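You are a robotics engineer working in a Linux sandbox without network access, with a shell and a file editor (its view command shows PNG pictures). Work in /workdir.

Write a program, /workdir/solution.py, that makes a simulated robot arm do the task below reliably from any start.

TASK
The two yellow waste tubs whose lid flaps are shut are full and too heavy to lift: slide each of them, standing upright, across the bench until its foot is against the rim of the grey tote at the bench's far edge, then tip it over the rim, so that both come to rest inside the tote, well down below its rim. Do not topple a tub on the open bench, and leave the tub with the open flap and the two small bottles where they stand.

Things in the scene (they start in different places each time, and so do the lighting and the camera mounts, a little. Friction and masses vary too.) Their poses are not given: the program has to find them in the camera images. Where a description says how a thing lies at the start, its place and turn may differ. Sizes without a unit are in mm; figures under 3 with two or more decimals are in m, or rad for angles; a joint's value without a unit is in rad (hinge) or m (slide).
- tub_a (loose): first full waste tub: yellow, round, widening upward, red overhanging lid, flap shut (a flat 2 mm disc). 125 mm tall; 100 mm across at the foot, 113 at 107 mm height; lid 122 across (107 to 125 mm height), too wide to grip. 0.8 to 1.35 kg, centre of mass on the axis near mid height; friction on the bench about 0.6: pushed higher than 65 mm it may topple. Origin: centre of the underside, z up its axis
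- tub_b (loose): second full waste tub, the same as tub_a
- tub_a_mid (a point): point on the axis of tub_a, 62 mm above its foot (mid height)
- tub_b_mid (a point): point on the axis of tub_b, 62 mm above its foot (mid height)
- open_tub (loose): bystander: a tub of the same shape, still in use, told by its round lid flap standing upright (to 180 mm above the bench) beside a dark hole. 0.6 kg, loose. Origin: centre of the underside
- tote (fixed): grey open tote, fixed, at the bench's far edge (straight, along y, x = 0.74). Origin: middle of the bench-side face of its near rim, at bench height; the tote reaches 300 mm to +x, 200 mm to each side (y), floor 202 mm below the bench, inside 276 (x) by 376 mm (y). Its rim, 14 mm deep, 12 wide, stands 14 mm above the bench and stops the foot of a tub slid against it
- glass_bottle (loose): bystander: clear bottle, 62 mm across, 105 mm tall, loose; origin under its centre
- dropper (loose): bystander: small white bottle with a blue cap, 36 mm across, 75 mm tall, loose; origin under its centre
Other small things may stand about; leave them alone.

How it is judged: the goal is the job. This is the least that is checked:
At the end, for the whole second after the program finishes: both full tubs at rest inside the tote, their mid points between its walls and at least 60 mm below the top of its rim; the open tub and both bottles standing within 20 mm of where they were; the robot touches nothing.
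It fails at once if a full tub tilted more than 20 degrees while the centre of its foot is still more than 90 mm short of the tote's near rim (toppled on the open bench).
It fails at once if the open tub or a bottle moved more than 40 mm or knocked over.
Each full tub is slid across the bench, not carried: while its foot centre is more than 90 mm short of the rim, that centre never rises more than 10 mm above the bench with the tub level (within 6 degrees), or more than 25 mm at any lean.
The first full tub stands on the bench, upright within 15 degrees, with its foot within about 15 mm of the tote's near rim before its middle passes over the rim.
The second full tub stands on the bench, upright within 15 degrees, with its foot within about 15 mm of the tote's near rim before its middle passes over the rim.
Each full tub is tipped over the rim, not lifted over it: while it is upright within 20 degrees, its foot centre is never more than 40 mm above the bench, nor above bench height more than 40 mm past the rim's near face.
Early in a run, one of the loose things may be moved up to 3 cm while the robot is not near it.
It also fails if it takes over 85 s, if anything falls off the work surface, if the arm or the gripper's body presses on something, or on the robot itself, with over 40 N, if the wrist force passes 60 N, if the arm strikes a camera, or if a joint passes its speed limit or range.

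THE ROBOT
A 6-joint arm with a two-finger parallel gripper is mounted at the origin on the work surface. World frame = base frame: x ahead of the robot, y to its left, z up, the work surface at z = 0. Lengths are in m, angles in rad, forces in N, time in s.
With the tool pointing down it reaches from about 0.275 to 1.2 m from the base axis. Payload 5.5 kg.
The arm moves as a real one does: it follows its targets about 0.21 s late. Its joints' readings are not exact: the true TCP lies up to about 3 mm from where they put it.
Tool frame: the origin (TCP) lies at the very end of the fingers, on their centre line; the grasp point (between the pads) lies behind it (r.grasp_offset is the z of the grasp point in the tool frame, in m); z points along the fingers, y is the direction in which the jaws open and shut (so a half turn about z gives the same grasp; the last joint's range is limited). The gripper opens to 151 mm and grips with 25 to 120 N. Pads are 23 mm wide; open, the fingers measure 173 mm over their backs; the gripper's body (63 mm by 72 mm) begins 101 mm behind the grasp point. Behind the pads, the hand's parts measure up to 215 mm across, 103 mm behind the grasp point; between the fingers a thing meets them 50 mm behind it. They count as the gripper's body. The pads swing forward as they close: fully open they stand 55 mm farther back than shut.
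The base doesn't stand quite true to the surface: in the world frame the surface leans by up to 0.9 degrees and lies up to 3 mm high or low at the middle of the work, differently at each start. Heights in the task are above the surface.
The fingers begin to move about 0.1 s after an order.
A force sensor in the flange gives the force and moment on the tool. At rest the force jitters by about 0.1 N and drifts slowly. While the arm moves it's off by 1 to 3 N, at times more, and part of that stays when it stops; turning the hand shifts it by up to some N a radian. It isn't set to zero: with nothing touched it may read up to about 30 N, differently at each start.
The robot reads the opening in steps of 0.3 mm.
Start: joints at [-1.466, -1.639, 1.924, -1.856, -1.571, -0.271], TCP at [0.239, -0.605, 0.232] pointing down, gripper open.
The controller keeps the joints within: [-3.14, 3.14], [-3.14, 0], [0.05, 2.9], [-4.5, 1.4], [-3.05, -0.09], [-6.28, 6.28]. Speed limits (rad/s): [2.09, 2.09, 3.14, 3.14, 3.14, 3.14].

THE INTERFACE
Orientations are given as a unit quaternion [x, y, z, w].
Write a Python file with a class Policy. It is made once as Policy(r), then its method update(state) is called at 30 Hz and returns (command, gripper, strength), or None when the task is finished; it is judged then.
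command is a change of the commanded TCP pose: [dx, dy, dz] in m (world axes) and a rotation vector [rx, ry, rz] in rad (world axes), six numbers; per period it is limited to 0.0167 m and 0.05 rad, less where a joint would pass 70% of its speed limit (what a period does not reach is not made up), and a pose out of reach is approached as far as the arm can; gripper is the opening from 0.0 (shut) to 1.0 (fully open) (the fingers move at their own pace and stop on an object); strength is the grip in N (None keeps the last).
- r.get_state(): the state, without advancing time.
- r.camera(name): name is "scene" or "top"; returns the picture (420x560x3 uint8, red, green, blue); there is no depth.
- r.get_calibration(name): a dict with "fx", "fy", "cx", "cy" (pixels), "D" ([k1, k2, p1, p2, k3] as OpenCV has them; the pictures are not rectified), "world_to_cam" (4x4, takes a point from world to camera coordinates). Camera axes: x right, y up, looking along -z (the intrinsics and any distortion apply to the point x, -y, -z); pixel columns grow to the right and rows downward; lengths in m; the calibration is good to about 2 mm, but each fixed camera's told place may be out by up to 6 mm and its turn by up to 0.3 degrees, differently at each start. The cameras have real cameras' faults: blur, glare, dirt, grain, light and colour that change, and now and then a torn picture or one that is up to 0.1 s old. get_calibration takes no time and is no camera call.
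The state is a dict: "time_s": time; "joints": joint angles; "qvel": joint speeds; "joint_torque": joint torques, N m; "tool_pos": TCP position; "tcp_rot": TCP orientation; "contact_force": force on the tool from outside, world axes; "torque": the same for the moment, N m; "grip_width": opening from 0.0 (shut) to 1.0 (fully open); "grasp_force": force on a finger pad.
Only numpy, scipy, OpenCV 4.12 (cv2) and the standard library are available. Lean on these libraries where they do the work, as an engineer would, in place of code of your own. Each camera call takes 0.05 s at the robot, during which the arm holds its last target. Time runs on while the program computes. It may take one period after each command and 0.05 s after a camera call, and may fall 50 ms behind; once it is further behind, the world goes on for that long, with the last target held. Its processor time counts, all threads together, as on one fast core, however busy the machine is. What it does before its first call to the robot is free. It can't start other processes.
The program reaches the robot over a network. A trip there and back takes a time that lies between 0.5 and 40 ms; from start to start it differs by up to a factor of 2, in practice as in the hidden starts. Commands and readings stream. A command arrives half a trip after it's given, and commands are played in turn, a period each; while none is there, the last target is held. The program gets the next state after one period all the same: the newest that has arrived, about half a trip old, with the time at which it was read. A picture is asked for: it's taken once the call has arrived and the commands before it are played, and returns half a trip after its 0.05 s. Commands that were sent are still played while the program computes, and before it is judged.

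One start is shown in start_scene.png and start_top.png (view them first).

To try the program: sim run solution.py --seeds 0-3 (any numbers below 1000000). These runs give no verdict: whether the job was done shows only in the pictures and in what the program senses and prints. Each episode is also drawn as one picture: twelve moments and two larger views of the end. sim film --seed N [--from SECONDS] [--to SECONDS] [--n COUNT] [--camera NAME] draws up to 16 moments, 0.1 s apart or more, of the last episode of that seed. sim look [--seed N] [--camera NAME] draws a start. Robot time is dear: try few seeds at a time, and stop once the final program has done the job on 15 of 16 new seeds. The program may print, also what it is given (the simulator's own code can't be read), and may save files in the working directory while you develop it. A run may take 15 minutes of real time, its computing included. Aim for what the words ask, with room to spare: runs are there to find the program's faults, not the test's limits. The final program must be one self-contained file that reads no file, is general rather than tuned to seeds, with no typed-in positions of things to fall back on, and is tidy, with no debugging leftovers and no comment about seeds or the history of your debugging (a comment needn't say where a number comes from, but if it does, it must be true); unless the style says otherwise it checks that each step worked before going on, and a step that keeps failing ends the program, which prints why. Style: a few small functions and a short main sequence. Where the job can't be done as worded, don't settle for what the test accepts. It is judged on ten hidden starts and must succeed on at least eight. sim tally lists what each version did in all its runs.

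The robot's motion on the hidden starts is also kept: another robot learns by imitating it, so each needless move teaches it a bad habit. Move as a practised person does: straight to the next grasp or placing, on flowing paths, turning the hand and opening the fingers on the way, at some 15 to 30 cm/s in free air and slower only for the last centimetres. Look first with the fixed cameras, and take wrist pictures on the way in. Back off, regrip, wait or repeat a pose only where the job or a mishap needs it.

View /workdir/start_scene.png

View /workdir/start_top.png

```bash
cd /workdir; ls -la; sim --help; sim run --help; sim look --help; sim film --help; nproc; python3 -c "import cv2,scipy;print(cv2.__version__)"
```

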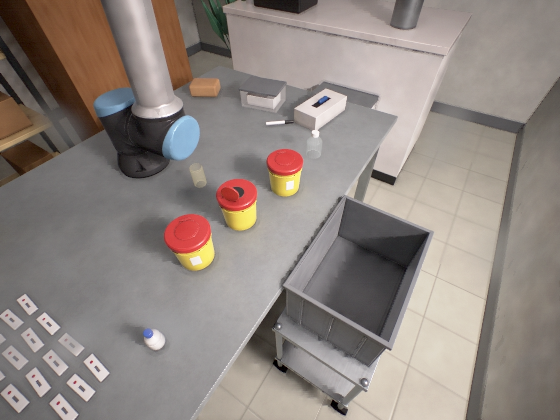

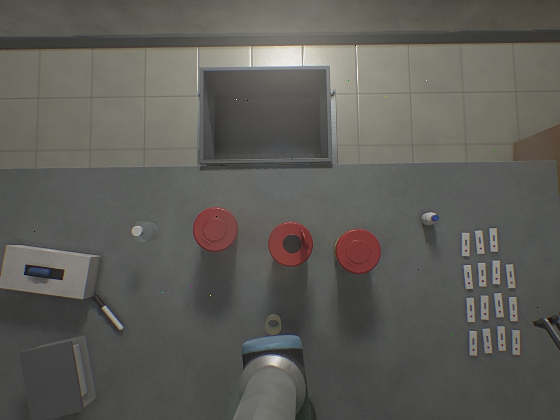

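```text
total 580
drwxr-xr-x  3 agent agent   4096 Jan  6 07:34 .
drwxr-xr-x 23 root  root    4096 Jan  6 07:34 ..
drwxr-xr-x  2 agent agent   4096 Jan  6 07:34 pics
-rw-r--r--  1 agent agent 318423 Jan  1  1970 start_scene.png
-rw-r--r--  1 agent agent 258087 Jan  1  1970 start_top.png
usage: sim [-h] {run,look,film,tally} ...

positional arguments:
  {run,look,film,tally}

options:
  -h, --help            show this help message and exit
usage: sim run [-h] [--seeds SEEDS] [--film] program

positional arguments:
  program

options:
  -h, --help     show this help message and exit
  --seeds SEEDS
  --film
usage: sim look [-h] [--seed SEED] [--camera CAMERA]

options:
  -h, --help       show this help message and exit
  --seed SEED
  --camera CAMERA
usage: sim film [-h] [--seed SEED] [--from START] [--to STOP] [--n N]
                [--camera CAMERA]

options:
  -h, --help       show this help message and exit
  --seed SEED
  --from START
  --to STOP
  --n N
  --camera CAMERA
4
4.12.0
```

```bash
cd /workdir; for s in 1 2 3 4 5 6; do sim look --seed $s --camera top; sim look --seed $s --camera scene; done; sim look --seed 1; ls -la . pics
```

```text
picture: /workdir/pics/look_1.png
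picture: /workdir/pics/look_2.png
picture: /workdir/pics/look_3.png
picture: /workdir/pics/look_4.png
picture: /workdir/pics/look_5.png
picture: /workdir/pics/look_6.png
picture: /workdir/pics/look_7.png
picture: /workdir/pics/look_8.png
picture: /workdir/pics/look_9.png
picture: /workdir/pics/look_10.png
picture: /workdir/pics/look_11.png
picture: /workdir/pics/look_12.png
picture: /workdir/pics/look_13.png
.:
total 580
drwxr-xr-x  3 agent agent   4096 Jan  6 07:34 .
drwxr-xr-x 23 root  root    4096 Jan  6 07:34 ..
drwxr-xr-x  2 agent agent   4096 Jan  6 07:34 pics
-rw-r--r--  1 agent agent 318423 Jan  1  1970 start_scene.png
-rw-r--r--  1 agent agent 258087 Jan  1  1970 start_top.png

pics:
total 4180
drwxr-xr-x 2 agent agent   4096 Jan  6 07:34 .
drwxr-xr-x 3 agent agent   4096 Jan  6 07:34 ..
-rw-r--r-- 1 agent agent 277940 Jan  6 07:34 look_1.png
-rw-r--r-- 1 agent agent 469488 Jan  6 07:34 look_10.png
-rw-r--r-- 1 agent agent 455094 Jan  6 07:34 look_11.png
-rw-r--r-- 1 agent agent 420103 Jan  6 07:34 look_12.png
-rw-r--r-- 1 agent agent 261866 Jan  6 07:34 look_13.png
-rw-r--r-- 1 agent agent 261866 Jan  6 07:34 look_2.png
-rw-r--r-- 1 agent agent 455940 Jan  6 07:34 look_3.png
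-rw-r--r-- 1 agent agent 257355 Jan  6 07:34 look_4.png
-rw-r--r-- 1 agent agent 331994 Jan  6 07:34 look_5.png
-rw-r--r-- 1 agent agent 262077 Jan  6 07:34 look_6.png
-rw-r--r-- 1 agent agent 268394 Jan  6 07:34 look_7.png
-rw-r--r-- 1 agent agent 259209 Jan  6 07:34 look_8.png
-rw-r--r-- 1 agent agent 270203 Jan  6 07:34 look_9.png
```

```bash
cd /workdir; python3 -c "
import cv2,numpy as np
ims=[cv2.imread(f'pics/look_{i}.png') for i in range(1,14)]
print([i.shape for i in ims])
ims=[cv2.resize(i,(560,420)) for i in ims]
cv2.imwrite('m.png',np.vstack([np.hstack(ims[k:k+3]) for k in (0,3,6,9)]))"
```

View /workdir/m.png

```text
[(420, 560, 3), (420, 560, 3), (420, 560, 3), (420, 560, 3), (420, 560, 3), (420, 560, 3), (420, 560, 3), (420, 560, 3), (420, 560, 3), (420, 560, 3), (420, 560, 3), (420, 560, 3), (420, 560, 3)]
```

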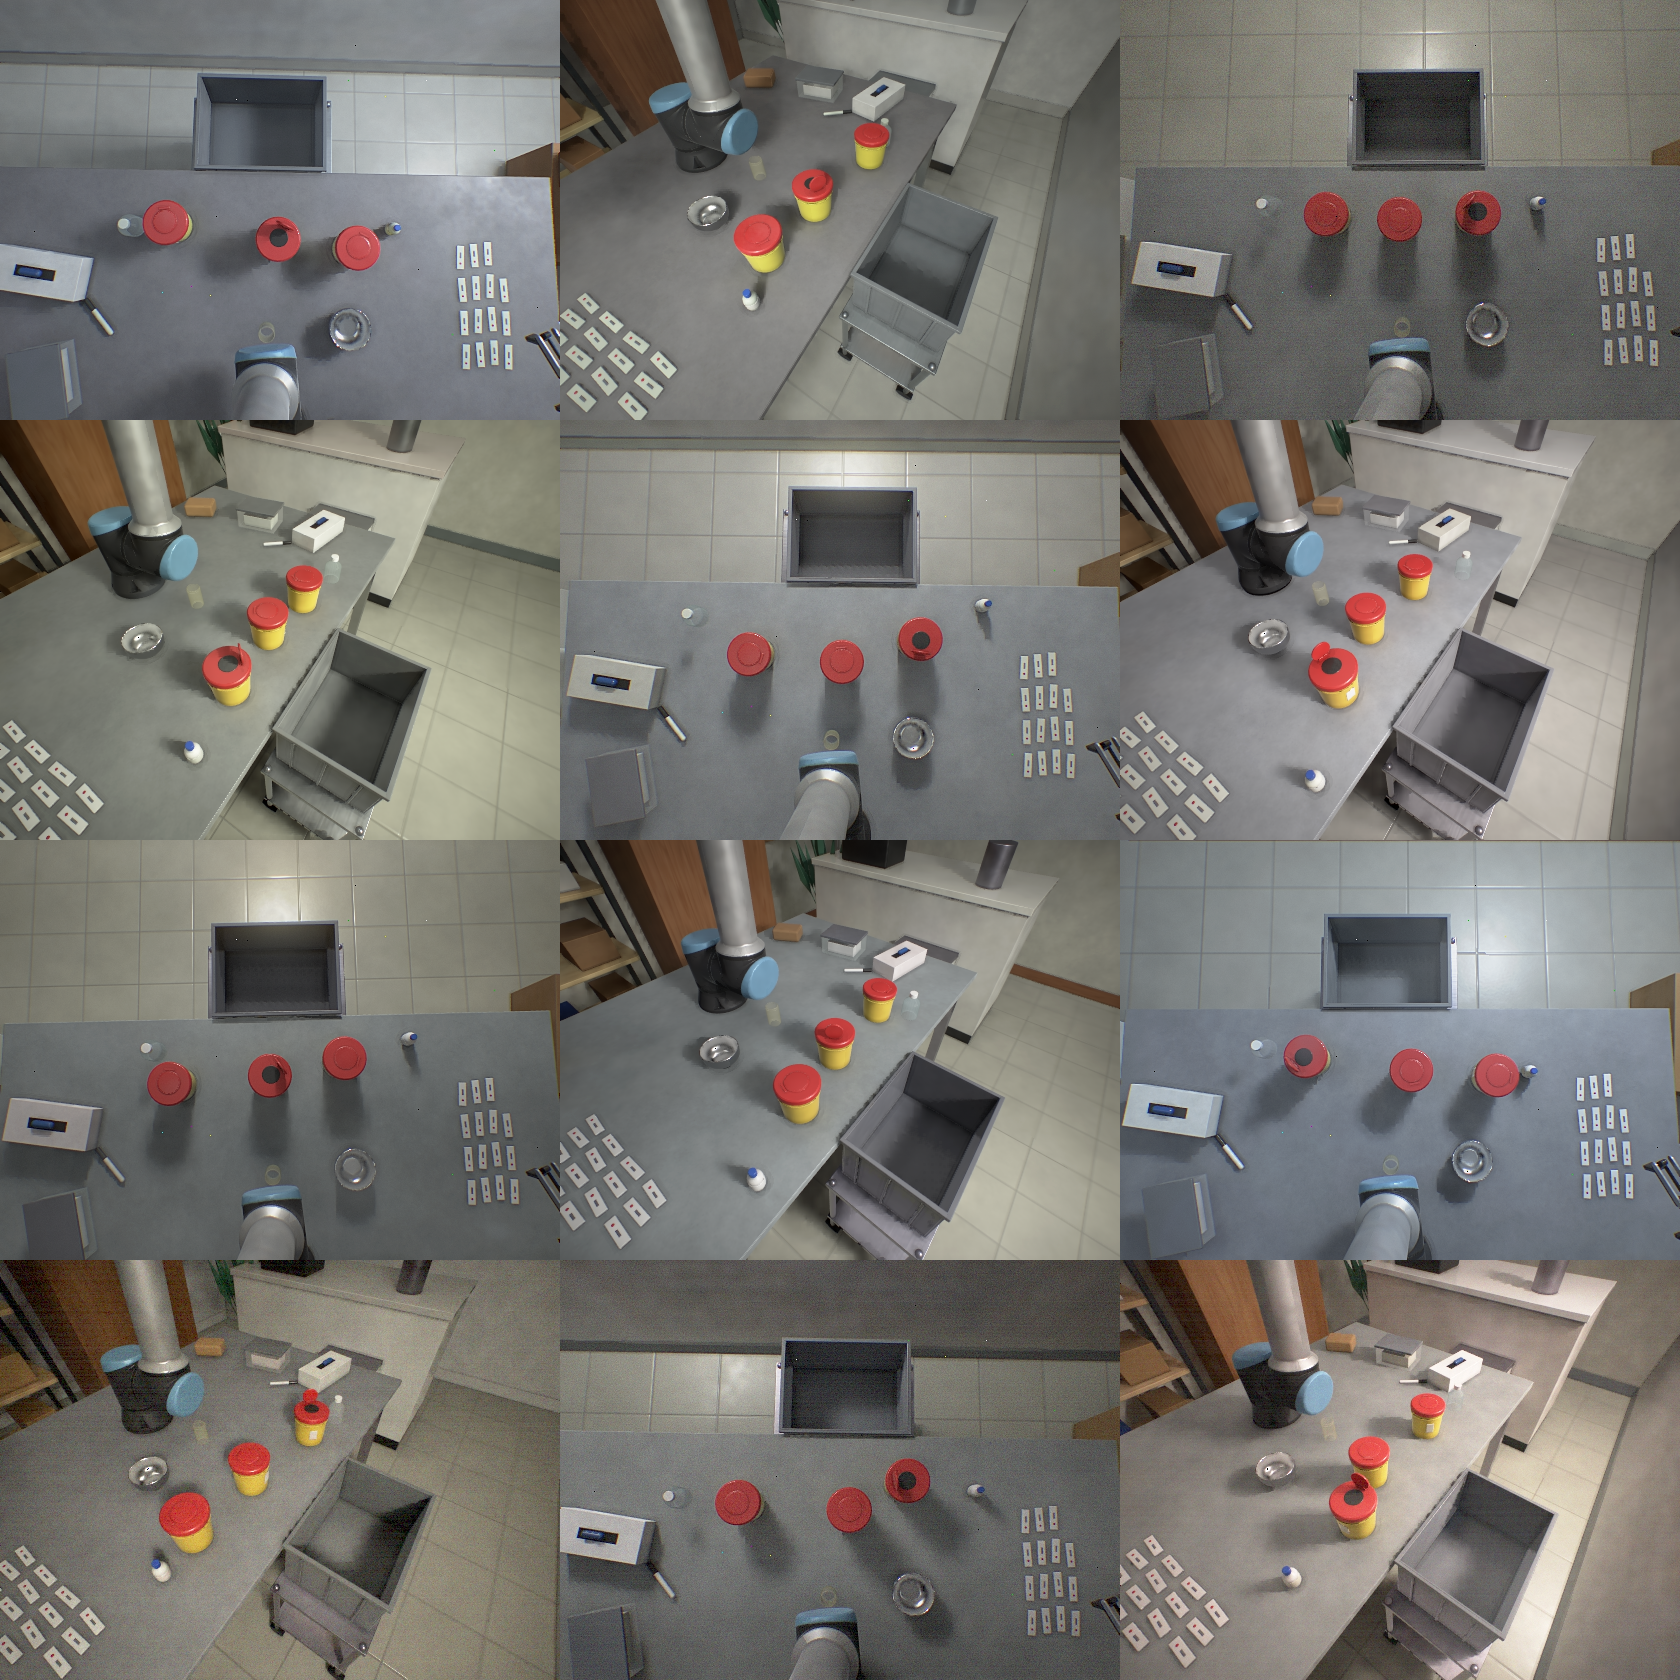

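```bash
cd /workdir; mkdir -p data; cat > probe.py <<'E'
import pickle,os,numpy as np
class Policy:
    def __init__(s,r):
        s.r=r
    def update(s,st):
        r=s.r
        d={n:([r.camera(n) for _ in range(3)],r.get_calibration(n)) for n in('top','scene')}
        d['st']=st
        k=len(os.listdir('/workdir/data'))
        import time
        pickle.dump(d,open(f'/workdir/data/{time.time_ns()}.pkl','wb'))
        if k==0: print(st,r.grasp_offset,d['top'][1],d['scene'][1])
        return None
E
time sim run probe.py --seeds 0-19; ls data
```

```text
seed 0: ran (1.71 s)
  peaks (forces smoothed over 0.04 s; joint_speed as a share of its limit): {'wrist_N': 0.04, 'joint_speed': 0.0}
seed 1: ran (1.67 s)
  peaks (forces smoothed over 0.04 s; joint_speed as a share of its limit): {'wrist_N': 0.05, 'joint_speed': 0.0}
seed 2: ran (1.67 s)
  peaks (forces smoothed over 0.04 s; joint_speed as a share of its limit): {'wrist_N': 0.04, 'joint_speed': 0.0}
  printed:
    {'time_s': 0.0, 'joints': array([-1.46599612, -1.63869854,  1.92420204, -1.85629947, -1.57080316,
           -0.27099642]), 'qvel': array([-0.00031232, -0.00032988,  0.00041751,  0.00063249,  0.00035034,
           -0.00106643]), 'joint_torque': array([-4.64164734e-01, -3.95486264e+01, -4.73277357e+01, -4.56327506e+00,
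           -2.46803382e-02, -9.48521637e-03]), 'tool_pos': array([ 0.23855825, -0.60465592,  0.23200853]), 'tcp_rot': array([ 8.26744723e-01, -5.62577250e-01, -2.72260700e-06,  2.07156129e-06]), 'contact_force': array([ -0.30027622,  -2.64290506, -10.74978677]), 'torque': array([ 0.06667013, -0.15957481,  0.03826428]), 'grasp_force': 0.0, 'grip_width': 0.9997877984084882} -0.018 {'fx': 401.74166666666673, 'fy': 401.74166666666673, 'cx': 279.5, 'cy': 209.5, 'D': array([-0.,  0.,  0.,  0.,  0.]), 'world_to_cam': array([[ 0.00244229, -0.99915246, -0.04109022,  0.03149329],
           [ 0.99373376, -0.00216677,  0.11175208, -0.60512533],
           [-0.1117464 , -0.04110567,  0.99288623, -1.13622973],
           [ 0.        ,  0.        ,  0.        ,  1.        ]])} {'fx': 287.7, 'fy': 287.7, 'cx': 279.5, 'cy': 209.5, 'D': array([-0.0076,  0.0103,  0.    ,  0.    ,  0.    ]), 'world_to_cam': array([[ 0.85193669,  0.52333974,  0.01787163, -0.53450164],
           [-0.39823185,  0.62535892,  0.67107199,  0.17808017],
           [ 0.34002246, -0.5788279 ,  0.74117676, -1.10144287],
           [ 0.        ,  0.        ,  0.        ,  1.        ]])}
seed 3: ran (1.68 s)
  peaks (forces smoothed over 0.04 s; joint_speed as a share of its limit): {'wrist_N': 0.04, 'joint_speed': 0.0}
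seed 4: ran (1.71 s)
  peaks (forces smoothed over 0.04 s; joint_speed as a share of its limit): {'wrist_N': 0.03, 'joint_speed': 0.0}
seed 5: ran (1.66 s)
  peaks (forces smoothed over 0.04 s; joint_speed as a share of its limit): {'wrist_N': 0.03, 'joint_speed': 0.0}
seed 6: ran (1.69 s)
  peaks (forces smoothed over 0.04 s; joint_speed as a share of its limit): {'wrist_N': 0.03, 'joint_speed': 0.0}
seed 7: ran (1.67 s)
  peaks (forces smoothed over 0.04 s; joint_speed as a share of its limit): {'wrist_N': 0.05, 'joint_speed': 0.0}
seed 8: ran (1.69 s)
  peaks (forces smoothed over 0.04 s; joint_speed as a share of its limit): {'wrist_N': 0.08, 'joint_speed': 0.0}
seed 9: ran (1.71 s)
  peaks (forces smoothed over 0.04 s; joint_speed as a share of its limit): {'wrist_N': 0.05, 'joint_speed': 0.0}
seed 10: ran (1.71 s)
  peaks (forces smoothed over 0.04 s; joint_speed as a share of its limit): {'wrist_N': 0.03, 'joint_speed': 0.0}
seed 11: ran (1.67 s)
  peaks (forces smoothed over 0.04 s; joint_speed as a share of its limit): {'wrist_N': 0.04, 'joint_speed': 0.0}
seed 12: ran (1.66 s)
  peaks (forces smoothed over 0.04 s; joint_speed as a share of its limit): {'wrist_N': 0.03, 'joint_speed': 0.0}
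seed 13: ran (1.68 s)
  peaks (forces smoothed over 0.04 s; joint_speed as a share of its limit): {'wrist_N': 0.03, 'joint_speed': 0.0}
seed 14: ran (1.7 s)
  peaks (forces smoothed over 0.04 s; joint_speed as a share of its limit): {'wrist_N': 0.03, 'joint_speed': 0.0}
seed 15: ran (1.67 s)
  peaks (forces smoothed over 0.04 s; joint_speed as a share of its limit): {'wrist_N': 0.03, 'joint_speed': 0.0}
seed 16: ran (1.68 s)
  peaks (forces smoothed over 0.04 s; joint_speed as a share of its limit): {'wrist_N': 0.02, 'joint_speed': 0.0}
seed 17: ran (1.67 s)
  peaks (forces smoothed over 0.04 s; joint_speed as a share of its limit): {'wrist_N': 0.03, 'joint_speed': 0.0}
seed 18: ran (1.7 s)
  peaks (forces smoothed over 0.04 s; joint_speed as a share of its limit): {'wrist_N': 0.03, 'joint_speed': 0.0}
seed 19: ran (1.69 s)
  peaks (forces smoothed over 0.04 s; joint_speed as a share of its limit): {'wrist_N': 0.04, 'joint_speed': 0.0}
20 run
1799220963018519165.pkl
1799220963216375975.pkl
1799220963925570067.pkl
1799220965308696696.pkl
1799220967514815318.pkl
1799220967641032303.pkl
1799220968328432302.pkl
1799220971570142225.pkl
1799220973504098713.pkl
1799220974581032738.pkl
1799220974601163264.pkl
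1799220977800840006.pkl
1799220980233807637.pkl
1799220981131037068.pkl
1799220981201532462.pkl
1799220984552035652.pkl
1799220986801742586.pkl
1799220987914709497.pkl
1799220988097066761.pkl
1799220990265760081.pkl

real	0m32.314s
user	0m0.033s
sys	0m0.004s
```

```bash
cd /workdir; cat > common.py <<'E'
import pickle,glob,cv2,numpy as np
D=[pickle.load(open(f,'rb')) for f in sorted(glob.glob('data/*.pkl'))]
def project(c,P):
    P=np.asarray(P,float);sh=P.shape[:-1]
    W=np.array(c['world_to_cam']);p=(P.reshape(-1,3)@W[:3,:3].T+W[:3,3])*[1,-1,-1]
    K=np.array([[c['fx'],0,c['cx']],[0,c['fy'],c['cy']],[0,0,1]])
    return cv2.projectPoints(p,np.zeros(3),np.zeros(3),K,np.array(c['D'],float))[0].reshape(*sh,2)
def ortho(im,c,z,x0=.15,x1=1.1,y0=-.6,y1=.6,s=.0025):
    X,Y=np.meshgrid(np.arange(x1,x0,-s),np.arange(y1,y0,-s),indexing='ij')
    uv=project(c,np.dstack([X,Y,X*0+z])).astype('f4')
    return cv2.remap(im,uv[...,0],uv[...,1],cv2.INTER_CUBIC)
E
python3 -c "
from common import *
o=[ortho(d['top'][0][0],d['top'][1],.1)[...,::-1] for d in D]
cv2.imwrite('m.png',np.vstack([np.hstack(o[k:k+4]) for k in range(0,20,4)]))
for d in D[:6]:
  for n in ('top','scene'): print(np.linalg.inv(d[n][1]['world_to_cam'])[:3,3].round(3),d[n][1]['fx'],end=' ')
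  print()
"
```

View /workdir/m.png

```text
[ 0.474 -0.017  1.197] 401.74166666666673 [ 0.901 -0.469  0.706] 287.7 
[ 0.488 -0.013  1.227] 401.74166666666673 [ 0.909 -0.465  0.712] 287.7 
[0.495 0.026 1.198] 401.74166666666673 [ 0.923 -0.467  0.714] 287.7 
[ 0.481 -0.006  1.218] 401.74166666666673 [ 0.93  -0.494  0.715] 287.7 
[ 5.070e-01 -1.000e-03  1.225e+00] 401.74166666666673 [ 0.949 -0.469  0.707] 287.7 
[ 0.484 -0.012  1.227] 401.74166666666673 [ 0.943 -0.476  0.706] 287.7
```

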